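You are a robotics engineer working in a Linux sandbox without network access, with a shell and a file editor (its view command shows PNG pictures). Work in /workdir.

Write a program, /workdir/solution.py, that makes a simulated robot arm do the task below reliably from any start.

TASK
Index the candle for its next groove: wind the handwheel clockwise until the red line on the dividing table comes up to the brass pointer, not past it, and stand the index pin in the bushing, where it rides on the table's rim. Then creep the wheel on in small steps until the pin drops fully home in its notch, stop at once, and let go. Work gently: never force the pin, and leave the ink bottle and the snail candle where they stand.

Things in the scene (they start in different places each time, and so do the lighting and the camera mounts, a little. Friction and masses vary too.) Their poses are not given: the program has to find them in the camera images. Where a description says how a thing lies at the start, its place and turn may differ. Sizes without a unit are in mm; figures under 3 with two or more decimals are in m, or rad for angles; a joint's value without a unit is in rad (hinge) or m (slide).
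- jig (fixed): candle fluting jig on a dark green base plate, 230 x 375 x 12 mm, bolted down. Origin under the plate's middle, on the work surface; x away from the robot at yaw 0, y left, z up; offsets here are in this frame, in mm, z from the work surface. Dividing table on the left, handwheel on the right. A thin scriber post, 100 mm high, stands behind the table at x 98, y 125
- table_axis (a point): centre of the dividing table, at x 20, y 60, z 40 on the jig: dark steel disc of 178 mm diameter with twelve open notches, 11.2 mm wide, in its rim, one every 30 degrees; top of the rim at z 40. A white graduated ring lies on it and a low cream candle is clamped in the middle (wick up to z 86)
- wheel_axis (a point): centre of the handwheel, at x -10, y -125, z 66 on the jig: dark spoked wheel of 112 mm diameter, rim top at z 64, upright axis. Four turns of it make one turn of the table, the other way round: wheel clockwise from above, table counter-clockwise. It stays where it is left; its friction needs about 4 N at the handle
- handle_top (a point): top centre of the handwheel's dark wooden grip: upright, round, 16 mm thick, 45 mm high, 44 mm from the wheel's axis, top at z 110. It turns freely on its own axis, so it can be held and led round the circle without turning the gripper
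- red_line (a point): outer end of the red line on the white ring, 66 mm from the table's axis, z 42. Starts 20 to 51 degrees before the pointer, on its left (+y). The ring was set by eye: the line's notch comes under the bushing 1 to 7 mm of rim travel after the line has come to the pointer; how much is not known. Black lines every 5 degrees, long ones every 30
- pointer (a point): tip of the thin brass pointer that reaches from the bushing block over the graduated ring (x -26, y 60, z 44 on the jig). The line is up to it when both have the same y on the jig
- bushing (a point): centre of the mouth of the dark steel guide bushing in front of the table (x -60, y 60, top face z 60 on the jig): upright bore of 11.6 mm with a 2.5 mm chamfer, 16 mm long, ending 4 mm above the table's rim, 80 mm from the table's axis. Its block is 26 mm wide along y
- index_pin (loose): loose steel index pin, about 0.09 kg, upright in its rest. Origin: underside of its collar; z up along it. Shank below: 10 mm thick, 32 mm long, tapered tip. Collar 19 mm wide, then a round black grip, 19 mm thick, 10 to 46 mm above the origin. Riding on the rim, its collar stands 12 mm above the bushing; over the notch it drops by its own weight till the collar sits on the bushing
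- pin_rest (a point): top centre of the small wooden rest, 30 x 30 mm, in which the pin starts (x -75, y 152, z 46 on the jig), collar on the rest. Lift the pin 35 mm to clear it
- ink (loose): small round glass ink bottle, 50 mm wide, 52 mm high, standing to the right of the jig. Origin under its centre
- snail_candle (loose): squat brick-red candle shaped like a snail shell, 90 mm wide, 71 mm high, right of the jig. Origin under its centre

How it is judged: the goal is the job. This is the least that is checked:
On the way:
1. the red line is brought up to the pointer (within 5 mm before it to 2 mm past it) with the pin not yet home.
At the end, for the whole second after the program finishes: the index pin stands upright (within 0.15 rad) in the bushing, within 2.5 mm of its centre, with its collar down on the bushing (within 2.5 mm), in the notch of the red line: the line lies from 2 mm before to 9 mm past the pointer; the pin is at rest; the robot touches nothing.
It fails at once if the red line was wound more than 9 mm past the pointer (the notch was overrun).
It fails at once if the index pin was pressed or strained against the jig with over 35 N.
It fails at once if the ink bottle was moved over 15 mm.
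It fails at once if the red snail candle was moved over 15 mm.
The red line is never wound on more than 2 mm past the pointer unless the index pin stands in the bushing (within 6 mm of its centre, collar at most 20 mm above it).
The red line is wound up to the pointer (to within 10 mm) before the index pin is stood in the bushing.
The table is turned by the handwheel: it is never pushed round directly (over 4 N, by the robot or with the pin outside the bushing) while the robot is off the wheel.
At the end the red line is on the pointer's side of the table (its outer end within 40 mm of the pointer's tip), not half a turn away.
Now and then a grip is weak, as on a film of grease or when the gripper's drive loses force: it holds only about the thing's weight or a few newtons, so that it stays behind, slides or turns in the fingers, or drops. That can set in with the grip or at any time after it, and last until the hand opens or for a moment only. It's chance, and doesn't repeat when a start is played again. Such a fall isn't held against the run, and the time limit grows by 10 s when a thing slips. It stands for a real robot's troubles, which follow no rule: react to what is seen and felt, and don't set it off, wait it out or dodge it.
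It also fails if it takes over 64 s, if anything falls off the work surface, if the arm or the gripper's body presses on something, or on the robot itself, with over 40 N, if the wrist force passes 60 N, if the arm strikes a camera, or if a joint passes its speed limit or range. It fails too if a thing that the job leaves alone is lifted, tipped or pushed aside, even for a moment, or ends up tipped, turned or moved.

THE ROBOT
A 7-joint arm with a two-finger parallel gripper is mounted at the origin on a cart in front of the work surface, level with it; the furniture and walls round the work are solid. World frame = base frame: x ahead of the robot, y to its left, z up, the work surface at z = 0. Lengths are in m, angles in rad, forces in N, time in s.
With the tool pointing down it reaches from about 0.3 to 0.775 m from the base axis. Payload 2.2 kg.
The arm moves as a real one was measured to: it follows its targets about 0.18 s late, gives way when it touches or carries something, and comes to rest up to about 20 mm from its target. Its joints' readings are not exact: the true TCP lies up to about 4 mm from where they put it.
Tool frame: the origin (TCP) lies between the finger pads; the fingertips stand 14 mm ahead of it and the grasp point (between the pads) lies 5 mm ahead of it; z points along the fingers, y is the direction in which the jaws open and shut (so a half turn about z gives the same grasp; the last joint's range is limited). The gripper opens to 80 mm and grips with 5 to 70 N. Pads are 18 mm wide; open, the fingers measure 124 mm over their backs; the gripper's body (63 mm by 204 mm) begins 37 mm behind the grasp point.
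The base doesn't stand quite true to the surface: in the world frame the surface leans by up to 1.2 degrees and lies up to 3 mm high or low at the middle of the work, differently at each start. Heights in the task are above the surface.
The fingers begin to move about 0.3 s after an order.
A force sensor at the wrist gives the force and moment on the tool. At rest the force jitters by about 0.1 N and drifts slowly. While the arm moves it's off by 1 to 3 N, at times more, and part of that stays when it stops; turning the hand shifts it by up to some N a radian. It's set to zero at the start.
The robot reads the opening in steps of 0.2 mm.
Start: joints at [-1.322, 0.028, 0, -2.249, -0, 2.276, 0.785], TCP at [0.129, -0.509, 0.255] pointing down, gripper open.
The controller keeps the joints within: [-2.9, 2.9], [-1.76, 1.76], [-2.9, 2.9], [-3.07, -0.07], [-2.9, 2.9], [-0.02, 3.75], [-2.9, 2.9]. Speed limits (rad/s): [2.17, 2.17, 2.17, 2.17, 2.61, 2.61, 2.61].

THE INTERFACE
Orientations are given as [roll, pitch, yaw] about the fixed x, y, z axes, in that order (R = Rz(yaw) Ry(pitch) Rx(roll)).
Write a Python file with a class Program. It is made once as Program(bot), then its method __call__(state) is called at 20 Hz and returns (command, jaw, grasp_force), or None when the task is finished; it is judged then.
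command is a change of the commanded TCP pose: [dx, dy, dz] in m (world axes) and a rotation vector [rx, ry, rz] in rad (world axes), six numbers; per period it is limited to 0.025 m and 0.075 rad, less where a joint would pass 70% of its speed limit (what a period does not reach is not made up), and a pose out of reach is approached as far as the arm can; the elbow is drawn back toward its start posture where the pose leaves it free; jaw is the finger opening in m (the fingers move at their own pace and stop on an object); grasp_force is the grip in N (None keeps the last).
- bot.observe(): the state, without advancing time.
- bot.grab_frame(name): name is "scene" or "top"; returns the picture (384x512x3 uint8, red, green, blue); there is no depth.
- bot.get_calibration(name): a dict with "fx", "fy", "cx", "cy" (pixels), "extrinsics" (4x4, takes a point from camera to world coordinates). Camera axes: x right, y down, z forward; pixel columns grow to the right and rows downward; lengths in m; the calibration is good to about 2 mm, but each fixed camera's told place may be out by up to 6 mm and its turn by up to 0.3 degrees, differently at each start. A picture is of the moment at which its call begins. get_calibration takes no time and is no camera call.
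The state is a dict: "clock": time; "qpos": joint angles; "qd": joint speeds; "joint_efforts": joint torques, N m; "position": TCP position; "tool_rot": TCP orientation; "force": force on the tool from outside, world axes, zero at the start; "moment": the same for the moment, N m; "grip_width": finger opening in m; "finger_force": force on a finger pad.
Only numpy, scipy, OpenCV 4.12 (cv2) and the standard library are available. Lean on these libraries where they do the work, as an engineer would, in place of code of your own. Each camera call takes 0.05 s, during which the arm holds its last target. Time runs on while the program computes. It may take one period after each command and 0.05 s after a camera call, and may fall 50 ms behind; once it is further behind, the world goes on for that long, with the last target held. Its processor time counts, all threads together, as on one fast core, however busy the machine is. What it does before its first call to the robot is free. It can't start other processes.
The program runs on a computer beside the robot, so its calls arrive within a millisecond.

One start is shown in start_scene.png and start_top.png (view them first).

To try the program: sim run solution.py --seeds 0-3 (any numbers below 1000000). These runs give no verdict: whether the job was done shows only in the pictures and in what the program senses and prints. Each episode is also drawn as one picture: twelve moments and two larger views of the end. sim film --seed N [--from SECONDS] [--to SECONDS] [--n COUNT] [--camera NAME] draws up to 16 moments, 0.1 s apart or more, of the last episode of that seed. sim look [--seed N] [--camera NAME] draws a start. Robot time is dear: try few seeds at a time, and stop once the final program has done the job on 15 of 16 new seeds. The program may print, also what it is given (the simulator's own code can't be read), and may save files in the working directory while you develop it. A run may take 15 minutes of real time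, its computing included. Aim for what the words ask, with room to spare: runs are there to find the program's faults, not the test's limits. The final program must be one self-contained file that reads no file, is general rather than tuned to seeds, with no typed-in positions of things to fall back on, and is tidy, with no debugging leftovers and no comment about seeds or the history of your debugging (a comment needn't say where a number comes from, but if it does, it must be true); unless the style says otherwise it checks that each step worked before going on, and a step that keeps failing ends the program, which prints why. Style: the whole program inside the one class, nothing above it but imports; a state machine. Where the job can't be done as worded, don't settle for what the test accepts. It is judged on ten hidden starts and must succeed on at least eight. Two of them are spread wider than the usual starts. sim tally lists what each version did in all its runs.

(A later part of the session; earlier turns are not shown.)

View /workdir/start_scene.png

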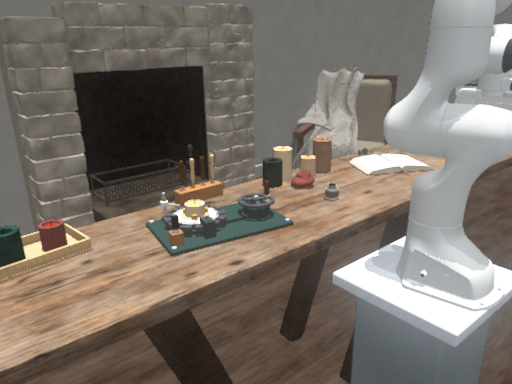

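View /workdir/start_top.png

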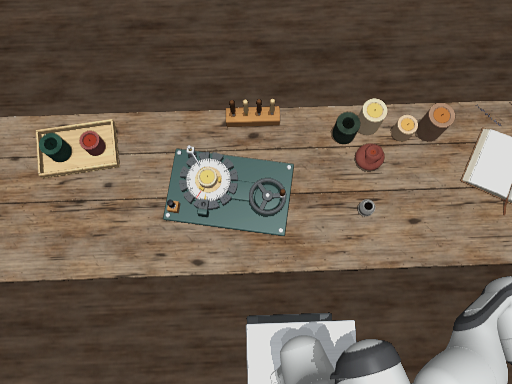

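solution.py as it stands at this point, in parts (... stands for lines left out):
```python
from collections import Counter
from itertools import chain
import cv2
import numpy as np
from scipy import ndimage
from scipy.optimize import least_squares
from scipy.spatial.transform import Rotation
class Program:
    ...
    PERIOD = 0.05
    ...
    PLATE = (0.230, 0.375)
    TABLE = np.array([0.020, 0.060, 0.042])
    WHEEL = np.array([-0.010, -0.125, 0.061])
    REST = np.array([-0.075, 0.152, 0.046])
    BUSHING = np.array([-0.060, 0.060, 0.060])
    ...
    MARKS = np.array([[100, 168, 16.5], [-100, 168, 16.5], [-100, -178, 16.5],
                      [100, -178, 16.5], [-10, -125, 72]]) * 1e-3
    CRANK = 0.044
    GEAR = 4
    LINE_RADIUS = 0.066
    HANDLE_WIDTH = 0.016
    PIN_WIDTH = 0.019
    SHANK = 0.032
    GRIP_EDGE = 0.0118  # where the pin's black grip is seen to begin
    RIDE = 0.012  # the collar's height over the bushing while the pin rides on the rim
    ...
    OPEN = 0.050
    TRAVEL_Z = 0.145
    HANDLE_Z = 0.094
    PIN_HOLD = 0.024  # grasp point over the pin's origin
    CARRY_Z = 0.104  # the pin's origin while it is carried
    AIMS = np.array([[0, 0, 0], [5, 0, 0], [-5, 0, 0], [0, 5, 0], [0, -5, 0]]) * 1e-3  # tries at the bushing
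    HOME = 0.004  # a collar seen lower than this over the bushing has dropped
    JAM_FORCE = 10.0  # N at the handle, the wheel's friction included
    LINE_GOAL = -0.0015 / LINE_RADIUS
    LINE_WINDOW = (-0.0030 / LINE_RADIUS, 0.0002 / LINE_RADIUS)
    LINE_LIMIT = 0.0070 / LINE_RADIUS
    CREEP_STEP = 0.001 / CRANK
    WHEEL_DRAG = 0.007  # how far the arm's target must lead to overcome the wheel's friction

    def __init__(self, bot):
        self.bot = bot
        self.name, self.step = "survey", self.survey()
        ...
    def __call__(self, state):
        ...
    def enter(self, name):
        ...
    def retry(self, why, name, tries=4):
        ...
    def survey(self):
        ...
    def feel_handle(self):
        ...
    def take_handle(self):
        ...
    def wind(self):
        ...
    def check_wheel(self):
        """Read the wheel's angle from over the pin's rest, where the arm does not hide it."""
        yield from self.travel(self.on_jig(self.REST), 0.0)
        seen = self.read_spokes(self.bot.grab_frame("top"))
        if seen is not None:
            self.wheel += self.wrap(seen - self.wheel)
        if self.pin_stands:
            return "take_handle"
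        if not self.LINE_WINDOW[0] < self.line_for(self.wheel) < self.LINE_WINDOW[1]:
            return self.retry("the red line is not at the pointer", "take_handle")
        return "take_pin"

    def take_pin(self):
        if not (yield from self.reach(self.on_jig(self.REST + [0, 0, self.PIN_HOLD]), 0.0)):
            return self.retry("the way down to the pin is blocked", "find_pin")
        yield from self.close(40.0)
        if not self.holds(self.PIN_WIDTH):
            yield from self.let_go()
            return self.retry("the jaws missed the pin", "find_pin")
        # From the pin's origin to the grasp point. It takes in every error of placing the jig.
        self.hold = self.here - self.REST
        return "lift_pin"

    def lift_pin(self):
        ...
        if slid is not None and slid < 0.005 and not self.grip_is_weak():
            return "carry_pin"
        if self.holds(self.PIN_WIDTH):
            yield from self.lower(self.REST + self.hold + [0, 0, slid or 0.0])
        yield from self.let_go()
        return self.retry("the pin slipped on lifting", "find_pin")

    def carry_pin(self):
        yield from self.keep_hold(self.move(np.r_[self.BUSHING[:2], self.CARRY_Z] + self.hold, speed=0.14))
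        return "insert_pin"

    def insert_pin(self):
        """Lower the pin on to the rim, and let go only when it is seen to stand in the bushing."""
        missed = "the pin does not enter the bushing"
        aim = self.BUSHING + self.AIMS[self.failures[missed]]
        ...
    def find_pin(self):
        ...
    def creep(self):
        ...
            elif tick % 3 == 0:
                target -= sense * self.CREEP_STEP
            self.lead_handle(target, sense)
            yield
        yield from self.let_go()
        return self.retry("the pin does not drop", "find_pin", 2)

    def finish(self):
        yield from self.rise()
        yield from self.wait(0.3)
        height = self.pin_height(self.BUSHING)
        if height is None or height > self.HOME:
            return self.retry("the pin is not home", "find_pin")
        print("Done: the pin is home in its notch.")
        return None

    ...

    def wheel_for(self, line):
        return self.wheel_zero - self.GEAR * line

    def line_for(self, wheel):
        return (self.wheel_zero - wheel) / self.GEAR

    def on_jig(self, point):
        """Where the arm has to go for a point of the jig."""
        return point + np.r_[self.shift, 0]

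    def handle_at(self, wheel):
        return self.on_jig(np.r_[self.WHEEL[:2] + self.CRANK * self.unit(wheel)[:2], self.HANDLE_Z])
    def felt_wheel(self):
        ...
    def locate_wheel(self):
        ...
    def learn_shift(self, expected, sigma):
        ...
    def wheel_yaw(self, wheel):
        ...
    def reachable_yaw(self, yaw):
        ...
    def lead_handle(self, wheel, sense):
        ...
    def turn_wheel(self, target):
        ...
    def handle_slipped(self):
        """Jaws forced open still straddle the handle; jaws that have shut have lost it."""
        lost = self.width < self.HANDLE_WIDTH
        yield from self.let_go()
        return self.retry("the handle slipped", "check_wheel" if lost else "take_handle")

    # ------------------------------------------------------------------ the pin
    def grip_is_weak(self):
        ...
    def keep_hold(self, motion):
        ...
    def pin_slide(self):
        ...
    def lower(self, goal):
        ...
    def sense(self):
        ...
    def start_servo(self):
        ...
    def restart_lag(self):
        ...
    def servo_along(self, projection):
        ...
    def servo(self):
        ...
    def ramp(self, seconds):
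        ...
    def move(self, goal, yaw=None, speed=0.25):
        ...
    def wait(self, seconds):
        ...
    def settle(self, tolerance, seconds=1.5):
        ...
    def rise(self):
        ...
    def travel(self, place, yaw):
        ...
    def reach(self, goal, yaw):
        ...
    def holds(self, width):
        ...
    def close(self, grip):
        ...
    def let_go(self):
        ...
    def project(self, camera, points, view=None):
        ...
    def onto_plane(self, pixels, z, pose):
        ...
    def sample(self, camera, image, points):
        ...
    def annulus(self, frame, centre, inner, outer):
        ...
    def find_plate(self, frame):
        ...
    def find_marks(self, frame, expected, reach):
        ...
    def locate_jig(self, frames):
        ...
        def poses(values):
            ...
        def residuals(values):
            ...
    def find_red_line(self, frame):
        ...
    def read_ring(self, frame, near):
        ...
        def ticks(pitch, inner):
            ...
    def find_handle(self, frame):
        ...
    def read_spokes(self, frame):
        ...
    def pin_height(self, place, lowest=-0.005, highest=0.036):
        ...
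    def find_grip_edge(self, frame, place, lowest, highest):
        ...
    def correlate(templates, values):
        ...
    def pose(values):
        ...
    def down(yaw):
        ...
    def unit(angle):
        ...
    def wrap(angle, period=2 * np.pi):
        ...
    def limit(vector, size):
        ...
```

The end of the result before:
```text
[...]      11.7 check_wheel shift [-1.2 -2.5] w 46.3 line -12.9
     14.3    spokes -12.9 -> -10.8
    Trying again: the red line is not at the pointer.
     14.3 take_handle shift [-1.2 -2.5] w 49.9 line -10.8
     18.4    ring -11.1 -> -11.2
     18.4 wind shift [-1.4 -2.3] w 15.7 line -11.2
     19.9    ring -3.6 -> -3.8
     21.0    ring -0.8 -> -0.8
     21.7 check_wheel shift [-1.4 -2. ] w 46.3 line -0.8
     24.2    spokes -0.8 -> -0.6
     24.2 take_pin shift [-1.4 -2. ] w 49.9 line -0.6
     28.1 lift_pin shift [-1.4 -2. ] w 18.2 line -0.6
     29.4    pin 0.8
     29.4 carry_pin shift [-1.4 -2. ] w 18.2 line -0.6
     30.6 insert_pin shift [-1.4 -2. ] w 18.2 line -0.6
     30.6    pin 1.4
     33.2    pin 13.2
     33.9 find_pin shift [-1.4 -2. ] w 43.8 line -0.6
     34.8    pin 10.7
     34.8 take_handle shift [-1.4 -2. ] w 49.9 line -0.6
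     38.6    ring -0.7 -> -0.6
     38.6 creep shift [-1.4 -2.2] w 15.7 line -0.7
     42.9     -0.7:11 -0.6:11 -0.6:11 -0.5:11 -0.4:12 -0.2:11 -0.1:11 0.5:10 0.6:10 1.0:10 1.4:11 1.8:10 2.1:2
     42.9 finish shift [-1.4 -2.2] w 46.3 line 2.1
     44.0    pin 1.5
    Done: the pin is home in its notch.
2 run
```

```bash
cd /workdir; python3 - <<'E'
s=open('solution.py').read()
def rep(a,b):
    global s
    assert s.count(a)==1,(s.count(a),a)
    s=s.replace(a,b)
rep("LINE_GOAL = -0.0015 / LINE_RADIUS","LINE_GOAL = -0.0019 / LINE_RADIUS  # the wheel runs on a little as the arm stops")
rep("(-0.0030 / LINE_RADIUS, 0.0002 / LINE_RADIUS)","(-0.0032 / LINE_RADIUS, 0.0)")
rep("LINE_LIMIT = 0.0070 / LINE_RADIUS","LINE_LIMIT = 0.0070 / LINE_RADIUS  # the notch cannot lie further on")
rep('''"take_handle")
        return "take_pin"
''','''"take_handle")
        print(f"Wound up: the red line is {-self.line_mm():.1f} mm before the pointer.")
        return "take_pin"
''')
rep('''print("Done: the pin is home in its notch.")''','''print(f"Done: the pin is home, with the red line {self.line_mm():.1f} mm past the pointer.")''')
rep('''    def on_jig(self''','''    def line_mm(self):
        return self.line_for(self.wheel) * self.LINE_RADIUS * 1000

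    def on_jig(self''')
rep('''    def carry_pin(self):
''','''    def carry_pin(self):
        """Carry the pin across, by the known offset from its rest to the bushing."""
''')
rep('''    def take_pin(self):
''','''    def take_pin(self):
        """Grip the pin in its rest."""
''')
rep('''    def finish(self):
''','''    def finish(self):
        """Stand clear and make sure that the pin is home."""
''')
open('solution.py','w').write(s)
E
awk 'length>120' solution.py; cat solution.py
```

```text
from collections import Counter
from itertools import chain

import cv2
import numpy as np
from scipy import ndimage
from scipy.optimize import least_squares
from scipy.spatial.transform import Rotation


class Program:
    """Indexes the candle fluting jig.

    A state machine: each state is a generator method that yields once per control period and
    returns the name of the next state. Unless noted, positions are in the jig's frame, in m.
    `wheel` is the handle's angle about the wheel's axis (it falls as the wheel is wound) and
    `line` is the red line's angle past the pointer.
    """

    PERIOD = 0.05

    # The jig
    PLATE = (0.230, 0.375)
    TABLE = np.array([0.020, 0.060, 0.042])
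    WHEEL = np.array([-0.010, -0.125, 0.061])
    REST = np.array([-0.075, 0.152, 0.046])
    BUSHING = np.array([-0.060, 0.060, 0.060])
    # The four corner bolts and the wheel's hub cap, as measured in camera pictures
    MARKS = np.array([[100, 168, 16.5], [-100, 168, 16.5], [-100, -178, 16.5],
                      [100, -178, 16.5], [-10, -125, 72]]) * 1e-3
    CRANK = 0.044
    GEAR = 4
    LINE_RADIUS = 0.066
    HANDLE_WIDTH = 0.016
    PIN_WIDTH = 0.019
    SHANK = 0.032
    GRIP_EDGE = 0.0118  # where the pin's black grip is seen to begin
    RIDE = 0.012  # the collar's height over the bushing while the pin rides on the rim

    # The plan
    OPEN = 0.050
    TRAVEL_Z = 0.145
    HANDLE_Z = 0.094
    PIN_HOLD = 0.024  # grasp point over the pin's origin
    CARRY_Z = 0.104  # the pin's origin while it is carried
    AIMS = np.array([[0, 0, 0], [5, 0, 0], [-5, 0, 0], [0, 5, 0], [0, -5, 0]]) * 1e-3  # tries at the bushing
    HOME = 0.004  # a collar seen lower than this over the bushing has dropped
    JAM_FORCE = 10.0  # N at the handle, the wheel's friction included
    LINE_GOAL = -0.0019 / LINE_RADIUS  # the wheel runs on a little as the arm stops
    LINE_WINDOW = (-0.0032 / LINE_RADIUS, 0.0)
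    LINE_LIMIT = 0.0070 / LINE_RADIUS  # the notch cannot lie further on
    CREEP_STEP = 0.001 / CRANK
    WHEEL_DRAG = 0.007  # how far the arm's target must lead to overcome the wheel's friction

    def __init__(self, bot):
        self.bot = bot
        self.name, self.step = "survey", self.survey()
        self.failures = Counter()
        self.jig = None
        self.jaw, self.grip = self.OPEN, 20.0
        self.shift = np.zeros(2)  # where the arm finds the jig, less where the cameras put it
        self.shift_cov = np.eye(2) * 0.004 ** 2
        self.pin_stands = False

    def __call__(self, state):
        self.state = state
        if self.jig is not None:
            self.sense()
        while True:
            try:
                next(self.step)
            except StopIteration as stop:
                if stop.value is None:
                    return None
                self.enter(stop.value)
            else:
                return (np.zeros(6) if self.jig is None else self.servo()), self.jaw, self.grip

    def enter(self, name):
        self.name, self.step = name, getattr(self, name)()

    def retry(self, why, name, tries=4):
        """The state to go on with after a step has failed; None once it has failed too often."""
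        self.failures[why] += 1
        if self.failures[why] >= tries:
            print(f"Giving up: {why}.")
            return None
        print(f"Trying again: {why}.")
        return name

    # ------------------------------------------------------------------ states

    def survey(self):
        """Find the jig, the red line and the handle while the arm is out of the way."""
        yield
        self.cal = {name: self.bot.get_calibration(name) for name in ("top", "scene")}
        frames = {name: self.bot.grab_frame(name) for name in self.cal}
        if not self.locate_jig(frames):
            return self.retry("the jig was not found", "survey")
        self.start_servo()
        red = self.find_red_line(frames["top"])
        self.wheel = self.read_spokes(frames["top"])
        if red is None or self.wheel is None:
            return self.retry("the red line or the handle was not found", "survey")
        line = self.read_ring(frames["top"], red)
        self.wheel_zero = self.wheel + self.GEAR * (red if line is None else line)
        self.black = self.find_grip_edge(frames["scene"], self.REST, -0.005, 0.005)[1]
        return "feel_handle"

    def feel_handle(self):
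        """Pinch the handle along its spoke, which can't turn the wheel, to learn where it is."""
        yaw = self.reachable_yaw(self.wheel + np.pi / 2)
        if not (yield from self.reach(self.handle_at(self.wheel), yaw)):
            return self.retry("the way down to the handle is blocked", "feel_handle")
        yield from self.close(10.0)
        found = self.holds(self.HANDLE_WIDTH)
        if found:
            self.learn_shift(self.handle_at(self.wheel), 0.001)
        yield from self.let_go()
        if found:
            return "take_handle"
        # It lies beside the pads: search to one side, then to the other.
        why = "the handle is not where it was seen"
        self.shift += 0.011 * (-2) ** self.failures[why] * self.unit(self.wheel + np.pi / 2)[:2]
        return self.retry(why, "feel_handle", 3)

    def take_handle(self):
        """Grip the handle so that one finger pushes it round."""
        if not (yield from self.reach(self.handle_at(self.wheel), self.wheel_yaw(self.wheel))):
            return self.retry("the way down to the handle is blocked", "check_wheel")
        yield from self.close(25.0)
        if not self.holds(self.HANDLE_WIDTH):
            yield from self.let_go()
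            return self.retry("the jaws missed the handle", "check_wheel")
        if not self.locate_wheel():
            # The arm is softer than the wheel's friction, so the grip has hardly turned the wheel.
            self.learn_shift(self.handle_at(self.wheel), 0.0015)
        return "creep" if self.pin_stands else "wind"

    def wind(self):
        """Wind to a little short of the goal, look at the ring, and wind the rest."""
        for line in (self.LINE_GOAL - 0.035, self.LINE_GOAL):
            if line < self.LINE_GOAL and self.line_for(self.wheel) > line:
                continue
            if not (yield from self.turn_wheel(self.wheel_for(line))):
                return (yield from self.handle_slipped())
            self.locate_wheel()
        yield from self.let_go()
        return "check_wheel"

    def check_wheel(self):
        """Read the wheel's angle from over the pin's rest, where the arm does not hide it."""
        yield from self.travel(self.on_jig(self.REST), 0.0)
        seen = self.read_spokes(self.bot.grab_frame("top"))
        if seen is not None:
            self.wheel += self.wrap(seen - self.wheel)
        if self.pin_stands:
            return "take_handle"
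        if not self.LINE_WINDOW[0] < self.line_for(self.wheel) < self.LINE_WINDOW[1]:
            return self.retry("the red line is not at the pointer", "take_handle")
        print(f"Wound up: the red line is {-self.line_mm():.1f} mm before the pointer.")
        return "take_pin"

    def take_pin(self):
        """Grip the pin in its rest."""
        if not (yield from self.reach(self.on_jig(self.REST + [0, 0, self.PIN_HOLD]), 0.0)):
            return self.retry("the way down to the pin is blocked", "find_pin")
        yield from self.close(40.0)
        if not self.holds(self.PIN_WIDTH):
            yield from self.let_go()
            return self.retry("the jaws missed the pin", "find_pin")
        # From the pin's origin to the grasp point. It takes in every error of placing the jig.
        self.hold = self.here - self.REST
        return "lift_pin"

    def lift_pin(self):
        """Draw the pin straight up; if it slides in the jaws, put it back and grip it afresh."""
        self.servo_along(np.eye(3))
        for _ in self.move(np.r_[self.REST[:2], self.CARRY_Z] + self.hold, speed=0.07):
            if self.grip_is_weak():
                break
            yield
        slid = self.pin_slide()
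        if slid is not None and slid < 0.005 and not self.grip_is_weak():
            return "carry_pin"
        if self.holds(self.PIN_WIDTH):
            yield from self.lower(self.REST + self.hold + [0, 0, slid or 0.0])
        yield from self.let_go()
        return self.retry("the pin slipped on lifting", "find_pin")

    def carry_pin(self):
        """Carry the pin across, by the known offset from its rest to the bushing."""
        yield from self.keep_hold(self.move(np.r_[self.BUSHING[:2], self.CARRY_Z] + self.hold, speed=0.14))
        return "insert_pin"

    def insert_pin(self):
        """Lower the pin on to the rim, and let go only when it is seen to stand in the bushing."""
        missed = "the pin does not enter the bushing"
        aim = self.BUSHING + self.AIMS[self.failures[missed]]
        self.hold[2] += self.pin_slide() or 0.0
        above = aim + self.hold + [0, 0, self.SHANK + 0.006]
        yield from self.keep_hold(chain(self.move(above, speed=0.06), self.settle(0.0015, 0.8)))
        if self.holds(self.PIN_WIDTH):
            yield from self.keep_hold(self.lower(aim + self.hold + [0, 0, self.RIDE]))
        if not self.holds(self.PIN_WIDTH):
            yield from self.let_go()
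            return self.retry("the pin slipped out of the jaws", "find_pin")
        height = self.pin_height(self.BUSHING)
        if height is None:
            height = self.here[2] - self.hold[2] - self.BUSHING[2]
        if height > self.RIDE + 0.009:
            self.servo_along(np.eye(3))
            yield from self.move(self.here + [0, 0, 0.010], speed=0.06)
            return self.retry(missed, "insert_pin", len(self.AIMS))
        yield from self.let_go()
        return "find_pin"

    def find_pin(self):
        """Back off, and go on according to where the pin is."""
        yield from self.rise()
        height = self.pin_height(self.BUSHING)
        self.pin_stands = height is not None and height < self.RIDE + 0.006
        if self.pin_stands:
            return "finish" if height < self.HOME else "take_handle"
        height = self.pin_height(self.REST)
        if height is not None and height < 0.006:
            return "take_pin"
        yield from self.travel(self.handle_at(self.wheel), self.yaw)
        return self.retry("the pin is neither in the bushing nor in its rest", "find_pin", 2)

    def creep(self):
        """Step the wheel on, looking at the pin all the while, until it drops."""
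        target, sense = self.wheel, 1.0
        for tick in range(150):
            height = self.pin_height(self.BUSHING)
            if height is not None and height < self.HOME:
                yield from self.let_go()
                return "finish"
            if not self.holds(self.HANDLE_WIDTH):
                return (yield from self.handle_slipped())
            before, self.wheel = self.wheel, self.felt_wheel()
            line, along = self.line_for(self.wheel), self.unit(self.wheel - np.pi / 2)
            drag = sense * (self.idle_force - self.force) @ along
            if drag > self.JAM_FORCE or (line > self.LINE_LIMIT if sense > 0 else line < self.LINE_GOAL):
                # The notch has been passed, or its flank binds the pin: creep the other way.
                target, sense = self.wheel, -sense
                self.bias = self.slack_bias.copy()
            elif sense * (self.wheel - target) > 0.6 * self.CREEP_STEP:
                if sense * (before - self.wheel) < 0.1 * self.CREEP_STEP:
                    self.bias += sense * 0.0003 * along  # stuck: lean a little harder
            elif tick % 3 == 0:
                target -= sense * self.CREEP_STEP
            self.lead_handle(target, sense)
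            yield
        yield from self.let_go()
        return self.retry("the pin does not drop", "find_pin", 2)

    def finish(self):
        """Stand clear and make sure that the pin is home."""
        yield from self.rise()
        yield from self.wait(0.3)
        height = self.pin_height(self.BUSHING)
        if height is None or height > self.HOME:
            return self.retry("the pin is not home", "find_pin")
        print(f"Done: the pin is home, with the red line {self.line_mm():.1f} mm past the pointer.")
        return None

    # ------------------------------------------------------------------ the wheel

    def wheel_for(self, line):
        return self.wheel_zero - self.GEAR * line

    def line_for(self, wheel):
        return (self.wheel_zero - wheel) / self.GEAR

    def line_mm(self):
        return self.line_for(self.wheel) * self.LINE_RADIUS * 1000

    def on_jig(self, point):
        """Where the arm has to go for a point of the jig."""
        return point + np.r_[self.shift, 0]

    def handle_at(self, wheel):
        return self.on_jig(np.r_[self.WHEEL[:2] + self.CRANK * self.unit(wheel)[:2], self.HANDLE_Z])

    def felt_wheel(self):
        """The wheel's angle, from the hand that holds the handle."""
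        x, y, _ = self.here - self.on_jig(self.WHEEL)
        return self.wheel + self.wrap(np.arctan2(y, x) - self.wheel)

    def locate_wheel(self):
        """With the handle held: read the wheel's angle off the ring; False if that is hidden."""
        line = self.read_ring(self.bot.grab_frame("top"), self.line_for(self.felt_wheel()))
        if line is None:
            return False
        self.learn_shift(self.handle_at(self.wheel_for(line)), 0.001)
        self.wheel = self.felt_wheel()
        return True

    def learn_shift(self, expected, sigma):
        """Kalman update from a thing centred between the jaws."""
        axis = self.unit(self.here_yaw + np.pi / 2)[:2]
        gain = self.shift_cov @ axis / (axis @ self.shift_cov @ axis + sigma ** 2)
        self.shift = self.shift + gain * (axis @ (self.here - expected)[:2])
        self.shift_cov += np.eye(2) * 0.0005 ** 2 - np.outer(gain, axis @ self.shift_cov)

    def wheel_yaw(self, wheel):
        """Jaws along the handle's path, so that a finger pushes it round."""
        end = self.wheel_for(0.0)
        end_yaw = (end + np.pi / 2 - 0.5) % np.pi - np.pi / 2 + 0.5
        return self.reachable_yaw(end_yaw + wheel - end)

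    def reachable_yaw(self, yaw):
        x, y = (self.jig @ np.r_[self.WHEEL, 1])[:2]
        middle = np.arctan2(y, x) + np.pi / 4 - np.arctan2(self.jig[1, 0], self.jig[0, 0])
        return np.clip(yaw, middle - 2.55, middle + 2.55)

    def lead_handle(self, wheel, sense):
        along, across = self.unit(wheel - np.pi / 2), self.unit(wheel)
        self.goal = np.r_[self.handle_at(wheel)[:2], self.goal[2]]
        self.yaw = self.wheel_yaw(wheel)
        self.lead = sense * self.WHEEL_DRAG * along
        self.servo_along(np.outer(along, along) + 0.5 * np.outer(across, across))

    def turn_wheel(self, target):
        """Lead the handle round to the target; False if it slips on the way."""
        start, sense = self.wheel, np.sign(self.wheel - target)
< truncated lines 328-389 >
..."xyz")[2]
        self.here = (turn.apply(self.state["position"] - self.jig[:3, 3])
                     + self.here_rot.apply([0, 0, 0.005]))
        self.force = turn.apply(self.state["force"])
        self.width = self.state["grip_width"]

    def start_servo(self):
        self.sense()
        self.goal, self.yaw = self.here.copy(), self.here_yaw
        self.sent, self.sent_rot = self.here.copy(), self.here_rot
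        self.bias, self.slack_bias, self.rot_bias, self.lead = np.zeros((4, 3))
        self.free = np.eye(3)
        self.restart_lag()

    def restart_lag(self):
        self.due = np.r_[self.goal, self.yaw]
        self.recent = [self.due.copy()] * 2

    def servo_along(self, projection):
        """Servo only along these axes; along the others the hand goes with what it holds."""
        self.free = projection

    def servo(self):
        """PI loop about the goal as delayed by the arm's lag; it works off sag and stiction."""
        self.recent.append(np.r_[self.goal, self.yaw])
        self.due += 0.45 * (self.recent.pop(0) - self.due)
        error = self.free @ (self.due[:3] - self.here)
        self.bias += 0.2 * self.limit(error, 0.003)
        self.bias -= 0.15 * (np.eye(3) - self.free) @ (self.bias - self.slack_bias)
        self.bias = self.limit(self.bias, 0.025)
        twist = (self.down(self.due[3]) * self.here_rot.inv()).as_rotvec()
        self.rot_bias = np.clip(self.rot_bias + 0.08 * np.clip(twist, -0.015, 0.015), -0.04, 0.04)

        target = self.goal + self.bias + self.lead + 0.5 * self.limit(error, 0.01)
        target_rot = Rotation.from_rotvec(self.rot_bias) * self.down(self.yaw)
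        move = self.limit(target - self.sent, 0.024)
        turn = self.limit((target_rot * self.sent_rot.inv()).as_rotvec(), 0.074)
        self.sent += move
        self.sent_rot = Rotation.from_rotvec(turn) * self.sent_rot
        return np.r_[self.jig[:3, :3] @ move, self.jig[:3, :3] @ turn]

    def ramp(self, seconds):
        """Fractions from 0 to 1, one per period, easing in and out."""
        count = max(2, round(seconds / self.PERIOD))
        rise = np.minimum(np.arange(count), np.arange(count)[::-1]) + 0.5
        speed = np.minimum(rise, 10)
        return np.cumsum(speed) / speed.sum()

    def move(self, goal, yaw=None, speed=0.25):
        start, start_yaw = self.goal.copy(), self.yaw
        yaw = start_yaw if yaw is None else yaw
        seconds = max(np.linalg.norm(goal - start) / speed, abs(yaw - start_yaw) / 1.3)
        for part in self.ramp(seconds + min(0.5, 0.2 + seconds)):
            self.goal = start + part * (goal - start)
            self.yaw = start_yaw + part * (yaw - start_yaw)
            yield

    def wait(self, seconds):
        for _ in range(round(seconds / self.PERIOD)):
            yield

    def settle(self, tolerance, seconds=1.5):
        steady = 0
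        for _ in range(round(seconds / self.PERIOD)):
            error = np.abs(self.goal - self.here) * [1, 1, 0.5]
            steady = steady + 1 if np.linalg.norm(error) < tolerance else 0
            if steady >= 3:
                return
            yield

    def rise(self):
        if self.goal[2] < self.TRAVEL_Z:
            yield from self.move(np.r_[self.goal[:2], self.TRAVEL_Z], speed=0.15)

    def travel(self, place, yaw):
        """Go to above a place, clear of everything on the jig."""
        yield from self.rise()
        yield from self.move(np.r_[place[:2], self.TRAVEL_Z], yaw)

    def reach(self, goal, yaw):
        """Bring the open jaws down round an upright thing; False if they land on something."""
        if np.linalg.norm((goal - self.goal)[:2]) > 0.012:
            yield from self.travel(goal, yaw)
        rest_force = self.force[2]
        for _ in chain(self.move(goal, yaw, speed=0.07), self.settle(0.0015)):
            if self.force[2] - rest_force > 8:
                self.goal = self.here.copy()
                yield from self.rise()
                return False
            yield
        return True

    def holds(self, width):
        return abs(self.width - width) < 0.003

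    def close(self, grip):
        """Shut the jaws and let the arm give way to them."""
        self.jaw, self.grip = 0.0, grip
        self.idle_force, self.slack_bias = self.force.copy(), self.bias.copy()
        self.servo_along(np.zeros((3, 3)))
        yield from self.wait(0.5)
        widths = []
        while len(widths) < 4 or (np.ptp(widths[-4:]) > 0.0003 and len(widths) < 30):
            widths.append(self.width)
            yield
        self.goal = self.here.copy()
        self.restart_lag()

    def let_go(self):
        self.jaw = self.OPEN
        self.goal, self.lead = self.here.copy(), np.zeros(3)
        self.servo_along(np.zeros((3, 3)))
        for _ in range(30):
            if self.width > self.OPEN - 0.008:
                break
            yield
        self.restart_lag()
        self.servo_along(np.eye(3))

    # ------------------------------------------------------------------ vision

    def project(self, camera, points, view=None):
        cal = self.cal[camera]
        view = self.views[camera] if view is None else view
        p = points @ view[:3, :3].T + view[:3, 3]
        return p[..., :2] / p[..., 2:] * [cal["fx"], cal["fy"]] + [cal["cx"], cal["cy"]]

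    def onto_plane(self, pixels, z, pose):
        """Where pixels of the top camera, which stands at `pose`, meet the height z."""
        cal = self.cal["top"]
        rays = np.c_[(pixels - [cal["cx"], cal["cy"]]) / [cal["fx"], cal["fy"]], np.ones(len(pixels))]
        rays = rays @ pose[:3, :3].T
        return pose[:3, 3] + rays * (z - pose[2, 3]) / rays[:, 2:]

    def sample(self, camera, image, points):
        uv = self.project(camera, points)
        return ndimage.map_coordinates(image, [uv[..., 1], uv[..., 0]], order=1)

    def annulus(self, frame, centre, inner, outer):
        """Radius, angle and value of the top camera's pixels in a level ring."""
        grid = np.mgrid[-30:31, -30:31].reshape(2, -1).T + self.project("top", centre).astype(int)
        x, y, _ = (self.onto_plane(grid, centre[2], np.linalg.inv(self.views["top"])) - centre).T
        radius = np.hypot(x, y)
        keep = (radius > inner) & (radius < outer)
        return radius[keep], np.arctan2(y, x)[keep], frame[grid[keep, 1], grid[keep, 0]].astype(float)

    def find_plate(self, frame):
        """Rough world x, y and yaw of the green plate."""
        r, g, b = cv2.split(cv2.GaussianBlur(frame, (3, 3), 0).astype(np.int16))
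        green = cv2.morphologyEx(((g - r > 6) & (g - b > -6)).astype(np.uint8), cv2.MORPH_CLOSE, np.ones((3, 3)))
        best, plate = 0.06, None
        for contour in cv2.findContours(green, cv2.RETR_EXTERNAL, cv2.CHAIN_APPROX_SIMPLE)[0]:
            outline = self.onto_plane(contour[:, 0], 0.012, self.cal["top"]["extrinsics"])
            (x, y), (depth, width), angle = cv2.minAreaRect(outline[:, :2].astype(np.float32))
            if depth > width:
                depth, width, angle = width, depth, angle + 90
            misfit = abs(depth - self.PLATE[0]) + abs(width - self.PLATE[1])
            if misfit < best:
                best, plate = misfit, (x, y, self.wrap(np.radians(angle), np.pi))
        return plate

    def find_marks(self, frame, expected, reach):
        """Centres of the bright spots near the expected pixels; NaN where there is none."""
        grey = frame.min(axis=2).astype(np.float32)
        spots = cv2.GaussianBlur(cv2.morphologyEx(grey, cv2.MORPH_TOPHAT, np.ones((7, 7))), (0, 0), 1.2)
        trials = expected + np.mgrid[-reach:reach + 1, -reach:reach + 1].reshape(2, -1).T[:, None]
        scores = np.sqrt(ndimage.map_coordinates(spots, [trials[..., 1], trials[..., 0]], order=1)).sum(axis=1)
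        marks = trials[np.argmax(scores)]
        for mark in marks:
            for _ in range(3):
                grid = np.mgrid[-4:5, -4:5].reshape(2, -1).T + np.round(mark).astype(int)
                values = ndimage.map_coordinates(grey, grid.T[::-1], order=0)
                values -= np.median(values)
                distance = np.linalg.norm(grid - mark, axis=1)
                peak = max(values[distance < 2.5].max(), 1)
                weights = np.clip(values / peak - 0.3, 0, 0.5) * (distance < 3.6) + 1e-9
                mark[:] = np.average(grid, axis=0, weights=weights)
            if peak < 40:
                mark[:] = np.nan
        return marks

    def locate_jig(self, frames):
        """Fit the jig's pose and both cameras' mounting errors to the marks."""
        plate = self.find_plate(frames["top"])
        if plate is None:
            return False
        guess = np.r_[plate[:2], 0, 0, 0, plate[2], np.zeros(12)]
        spread = np.r_[1, 1, 0.0025, 0.012, 0.012, 1, np.tile([0.003] * 3 + [0.0025] * 3, 2)]

        def poses(values):
            jig, *errors = (self.pose(part) for part in values.reshape(3, 6))
            return jig, {name: np.linalg.inv(cal["extrinsics"] @ error) @ jig
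                         for (name, cal), error in zip(self.cal.items(), errors)}

        views = poses(guess)[1]
        seen = {name: self.find_marks(frames[name], self.project(name, self.MARKS, views[name]), reach)
                for name, reach in (("top", 5), ("scene", 9))}
        seen["scene"][3] = np.nan  # this bolt lies behind the wheel

        def residuals(values):
            misses = [self.project(name, self.MARKS, view) - seen[name] for name, view in poses(values)[1].items()]
            return np.r_[np.nan_to_num(np.ravel(misses)) / 0.12, (values - guess) / spread]

        fit = least_squares(residuals, guess, x_scale=0.003, loss="soft_l1", f_scale=2)
        if np.sum(np.abs(fit.fun[:10]) < 4) < 8 or np.isnan(seen["top"]).sum() > 2:
            return False
        self.jig, self.views = poses(fit.x)
        return True

    def find_red_line(self, frame):
        radius, angle, colour = self.annulus(frame, self.TABLE, 0.046, 0.064)
        r, g, b = colour.T
        red = np.clip(r - g - np.abs(g - b) - 10, 0, None)
        trials = np.radians(np.arange(-80, 5, 0.25))
        scores = np.exp(-0.5 * (radius * self.wrap(angle - np.pi - trials[:, None]) / 0.002) ** 2) @ red
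        return trials[np.argmax(scores)] if scores.max() > 60 else None

    def read_ring(self, frame, near):
        """The line's angle from the ring's graduation, or None if too little of it is in view."""
        green = frame[..., 1].astype(np.float32)
        paper = cv2.morphologyEx(green, cv2.MORPH_CLOSE, np.ones((3, 3)))
        radius, angle, dark = self.annulus(1 - green / (paper + 1), self.TABLE, 0.050, 0.0645)
        clear = np.abs(self.wrap(angle - np.pi)) > 0.2  # of the pointer
        radius, angle, dark = radius[clear], angle[clear], np.minimum(dark[clear], 0.5)
        trials = near + np.radians(np.arange(-7, 7, 0.1))

        def ticks(pitch, inner):
            apart = radius * self.wrap(angle - trials[:, None], np.radians(pitch))
            return np.exp(-0.5 * (apart / 0.0011) ** 2) * (radius > inner)

        scores = self.correlate(np.maximum(ticks(30, 0.052), 0.6 * ticks(5, 0.059)), dark)
        return trials[np.argmax(scores)] if scores.max() > 0.45 else None

    def find_handle(self, frame):
        r, g, b = cv2.split(frame.astype(np.float32))
        brown = cv2.GaussianBlur((r - g) / (r + g + b + 30), (0, 0), 1.3)
        trials = np.radians(np.arange(-180, 180, 1.0))
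        feet = self.WHEEL + self.CRANK * np.c_[np.cos(trials), np.sin(trials), 0 * trials]
        scores = sum(self.sample("top", brown, feet + [0, 0, z]) for z in (0.02, 0.03, 0.04))
        return trials[np.argmax(scores)]

    def read_spokes(self, frame):
        """The wheel's angle from its handle and three spokes, or None if they are not in view."""
        radius, angle, colour = self.annulus(frame, self.WHEEL, 0.020, 0.036)
        steel = (colour[:, 0] - colour[:, 1]) / (colour.sum(axis=1) + 1)
        clear = steel < np.percentile(steel, 80) + 0.015  # of the brown handle
        radius, angle, steel = radius[clear], angle[clear], steel[clear]
        trials = self.find_handle(frame) + np.radians(np.arange(-15, 15, 0.25))
        apart = radius * np.sin(self.wrap(angle - trials[:, None], 2 * np.pi / 3))
        scores = self.correlate(np.clip((0.0075 - np.abs(apart)) / 0.003, 0, 1), steel)
        return trials[np.argmax(scores)] if scores.max() > 0.7 else None

    def pin_height(self, place, lowest=-0.005, highest=0.036):
        """Height of the pin's origin over a place; None if it is not seen standing there."""
        height, grip, collar = self.find_grip_edge(self.bot.grab_frame("scene"), place, lowest, highest)
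        return height if grip < 1.3 * self.black + 8 and collar > 1.7 * grip else None

    def find_grip_edge(self, frame, place, lowest, highest):
        """The likeliest edge between the pin's black grip and its bright collar over a place in
        the scene camera: the pin's height, and the grey levels of grip and collar."""
        grey = frame.min(axis=2).astype(np.float32)
        x, y, _ = np.linalg.inv(self.views["scene"])[:3, 3] - place
        bearing = np.arctan2(y, x)
        heights = np.arange(lowest, highest + 0.030, 0.001)
        sideways = np.arange(-9, 10)[:, None] * 0.001 * self.unit(bearing + np.pi / 2)
        face = place + 0.009 * self.unit(bearing) + sideways + heights[:, None, None] * [0, 0, 1]
        strips = ndimage.uniform_filter1d(self.sample("scene", grey, face), 9, axis=1)[:, 4:-4]
        windows = np.lib.stride_tricks.sliding_window_view(strips, 30, axis=0)
        collar, grip = windows[..., 3:8].mean(axis=2), windows[..., 13:].mean(axis=2)
        best = np.unravel_index(np.argmax(np.minimum(collar, 110) / (grip + 10)), grip.shape)
        grip, collar = grip[best], collar[best]
        bright = np.clip((windows[best][5:18] - grip) / max(collar - grip, 1), 0, 1)
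        return heights[best[0]] + 0.001 * (4.5 + bright.sum()) - self.GRIP_EDGE, grip, collar

    # ------------------------------------------------------------------ helpers

    @staticmethod
    def correlate(templates, values):
        templates = templates - templates.mean(axis=1, keepdims=True)
        values = values - values.mean()
        return templates @ values / (np.linalg.norm(templates, axis=1) * np.linalg.norm(values) + 1e-12)

    @staticmethod
    def pose(values):
        matrix = np.eye(4)
        matrix[:3, 3] = values[:3]
        matrix[:3, :3] = Rotation.from_euler("XYZ", values[3:]).as_matrix()
        return matrix

    @staticmethod
    def down(yaw):
        return Rotation.from_euler("xyz", [np.pi, 0, yaw])

    @staticmethod
    def unit(angle):
        return np.array([np.cos(angle), np.sin(angle), 0.0])

    @staticmethod
    def wrap(angle, period=2 * np.pi):
        return (angle + period / 2) % period - period / 2

    @staticmethod
    def limit(vector, size):
        return vector * min(1.0, size / (np.linalg.norm(vector) + 1e-12))
```

```bash
cd /workdir; python3 - <<'E'
import pickle,cv2,numpy as np
d=pickle.load(open('data/s213456.pkl','rb'))
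a=cv2.resize(d['top'][0][85:165,200:400,::-1],None,fx=8,fy=8,interpolation=cv2.INTER_CUBIC)
b=cv2.resize(d['scene'][0][135:215,160:360,::-1],None,fx=8,fy=8,interpolation=cv2.INTER_CUBIC)
cv2.imwrite('pics/ims.png',np.vstack([a,b]))
E
```

View /workdir/pics/ims.png

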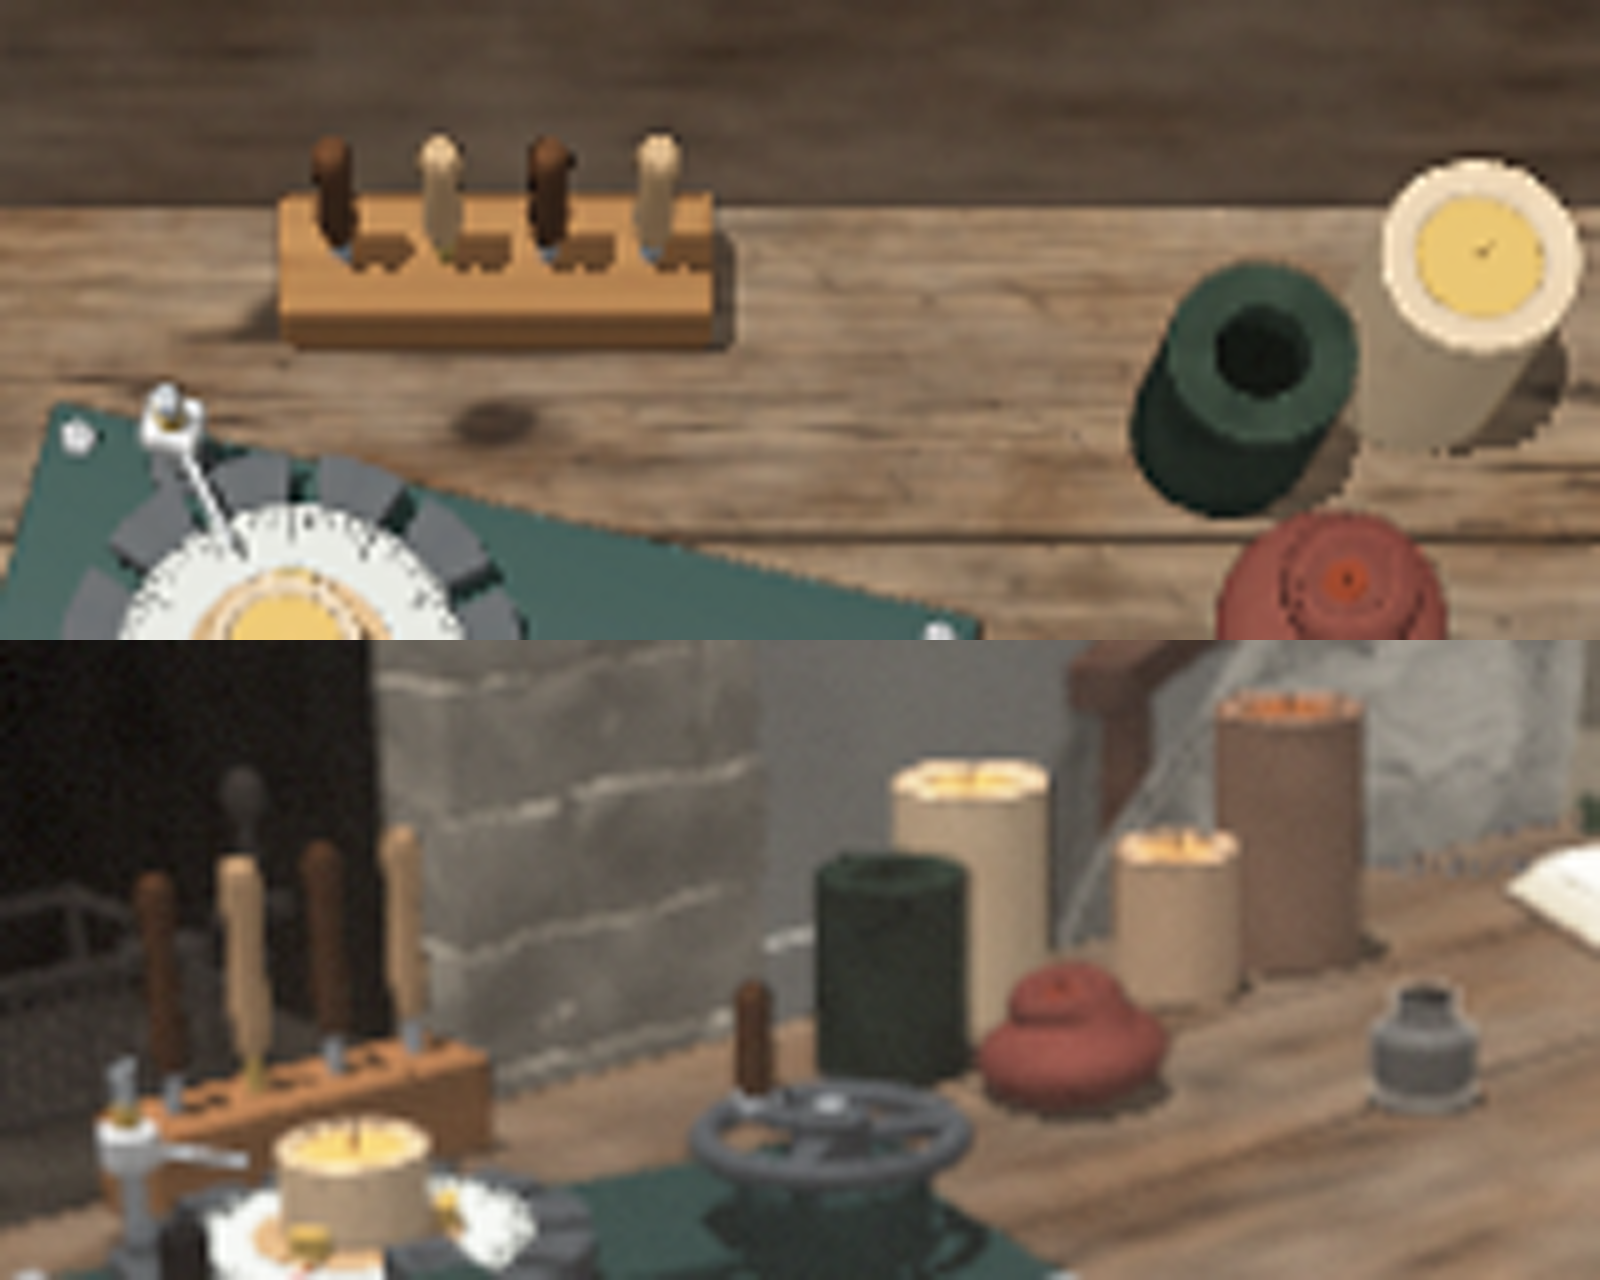

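```bash
cd /workdir; python3 - <<'E'
import pickle,cv2,numpy as np
d=pickle.load(open('data/s213456.pkl','rb'))
def P(c): return np.array([[c['fx'],0,c['cx']],[0,c['fy'],c['cy']],[0,0,1]])@np.linalg.inv(c['extrinsics'])[:3]
for n,a,b in(('tool L',(331,152),(153,878)),('tool R',(659,150),(400,830)),('green',(1263,350),(892,872)),('cream',(1482,255),(970,780))):
    X=cv2.triangulatePoints(P(d['top'][1]),P(d['scene'][1]),np.array(a)/8+[199.5,84.5],(np.array(b)-[0,640])/8+[159.5,134.5]);print(n,(X[:3]/X[3]).ravel().round(3))
E
```

```text
tool L [0.789 0.174 0.144]
tool R [0.789 0.053 0.141]
green [ 0.729 -0.174  0.088]
cream [ 0.758 -0.251  0.113]
```

```bash
cd /workdir; sed -i 's/print(f"Giving up: {why}.")/print(f"Giving up in {self.name}: {why}.")/' solution.py; for r in 106-111 117-117 123-123; do sim run solution.py --seeds $r | grep -v "printed"; done
```

```text
seed 106: ran (39.75 s)
  peaks (forces smoothed over 0.04 s; joint_speed as a share of its limit): {'wrist_N': 13.41, 'joint_speed': 0.48}
    Wound up: the red line is 1.0 mm before the pointer.
    Done: the pin is home, with the red line 2.8 mm past the pointer.
seed 107: ran (39.9 s)
  peaks (forces smoothed over 0.04 s; joint_speed as a share of its limit): {'wrist_N': 12.51, 'joint_speed': 0.5}
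    Wound up: the red line is 1.8 mm before the pointer.
    Done: the pin is home, with the red line 2.2 mm past the pointer.
seed 108: ran (46.95 s)
  peaks (forces smoothed over 0.04 s; joint_speed as a share of its limit): {'wrist_N': 11.02, 'joint_speed': 0.47}
    Wound up: the red line is 1.1 mm before the pointer.
    Trying again: the pin slipped on lifting.
    Done: the pin is home, with the red line 2.2 mm past the pointer.
seed 109: ran (51.8 s)
  peaks (forces smoothed over 0.04 s; joint_speed as a share of its limit): {'wrist_N': 9.53, 'joint_speed': 0.5}
    Wound up: the red line is 1.9 mm before the pointer.
    Trying again: the pin slipped on lifting.
    Trying again: the pin slipped on lifting.
    Done: the pin is home, with the red line 2.0 mm past the pointer.
seed 110: ran (40.9 s)
  peaks (forces smoothed over 0.04 s; joint_speed as a share of its limit): {'wrist_N': 11.76, 'joint_speed': 0.47}
    Wound up: the red line is 1.2 mm before the pointer.
    Done: the pin is home, with the red line 3.9 mm past the pointer.
seed 111: ran (39.9 s)
  peaks (forces smoothed over 0.04 s; joint_speed as a share of its limit): {'wrist_N': 11.73, 'joint_speed': 0.48}
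    Wound up: the red line is 1.5 mm before the pointer.
    Done: the pin is home, with the red line 3.6 mm past the pointer.
seed 106 drawn, picture: /workdir/pics/film_42_106.png
seed 107 drawn, picture: /workdir/pics/film_42_107.png
seed 108 drawn, picture: /workdir/pics/film_42_108.png
seed 109 drawn, picture: /workdir/pics/film_42_109.png
seed 110 drawn, picture: /workdir/pics/film_42_110.png
seed 111 drawn, picture: /workdir/pics/film_42_111.png
6 run
seed 117: ran (41.4 s)
  peaks (forces smoothed over 0.04 s; joint_speed as a share of its limit): {'wrist_N': 15.53, 'joint_speed': 0.49}
    Wound up: the red line is 1.5 mm before the pointer.
    Done: the pin is home, with the red line 2.8 mm past the pointer.
seed 117 drawn, picture: /workdir/pics/film_43_117.png
1 run
seed 123: ran (42.55 s)
  peaks (forces smoothed over 0.04 s; joint_speed as a share of its limit): {'wrist_N': 12.88, 'joint_speed': 0.51}
    Wound up: the red line is 1.2 mm before the pointer.
    Done: the pin is home, with the red line 4.5 mm past the pointer.
seed 123 drawn, picture: /workdir/pics/film_44_123.png
1 run
```

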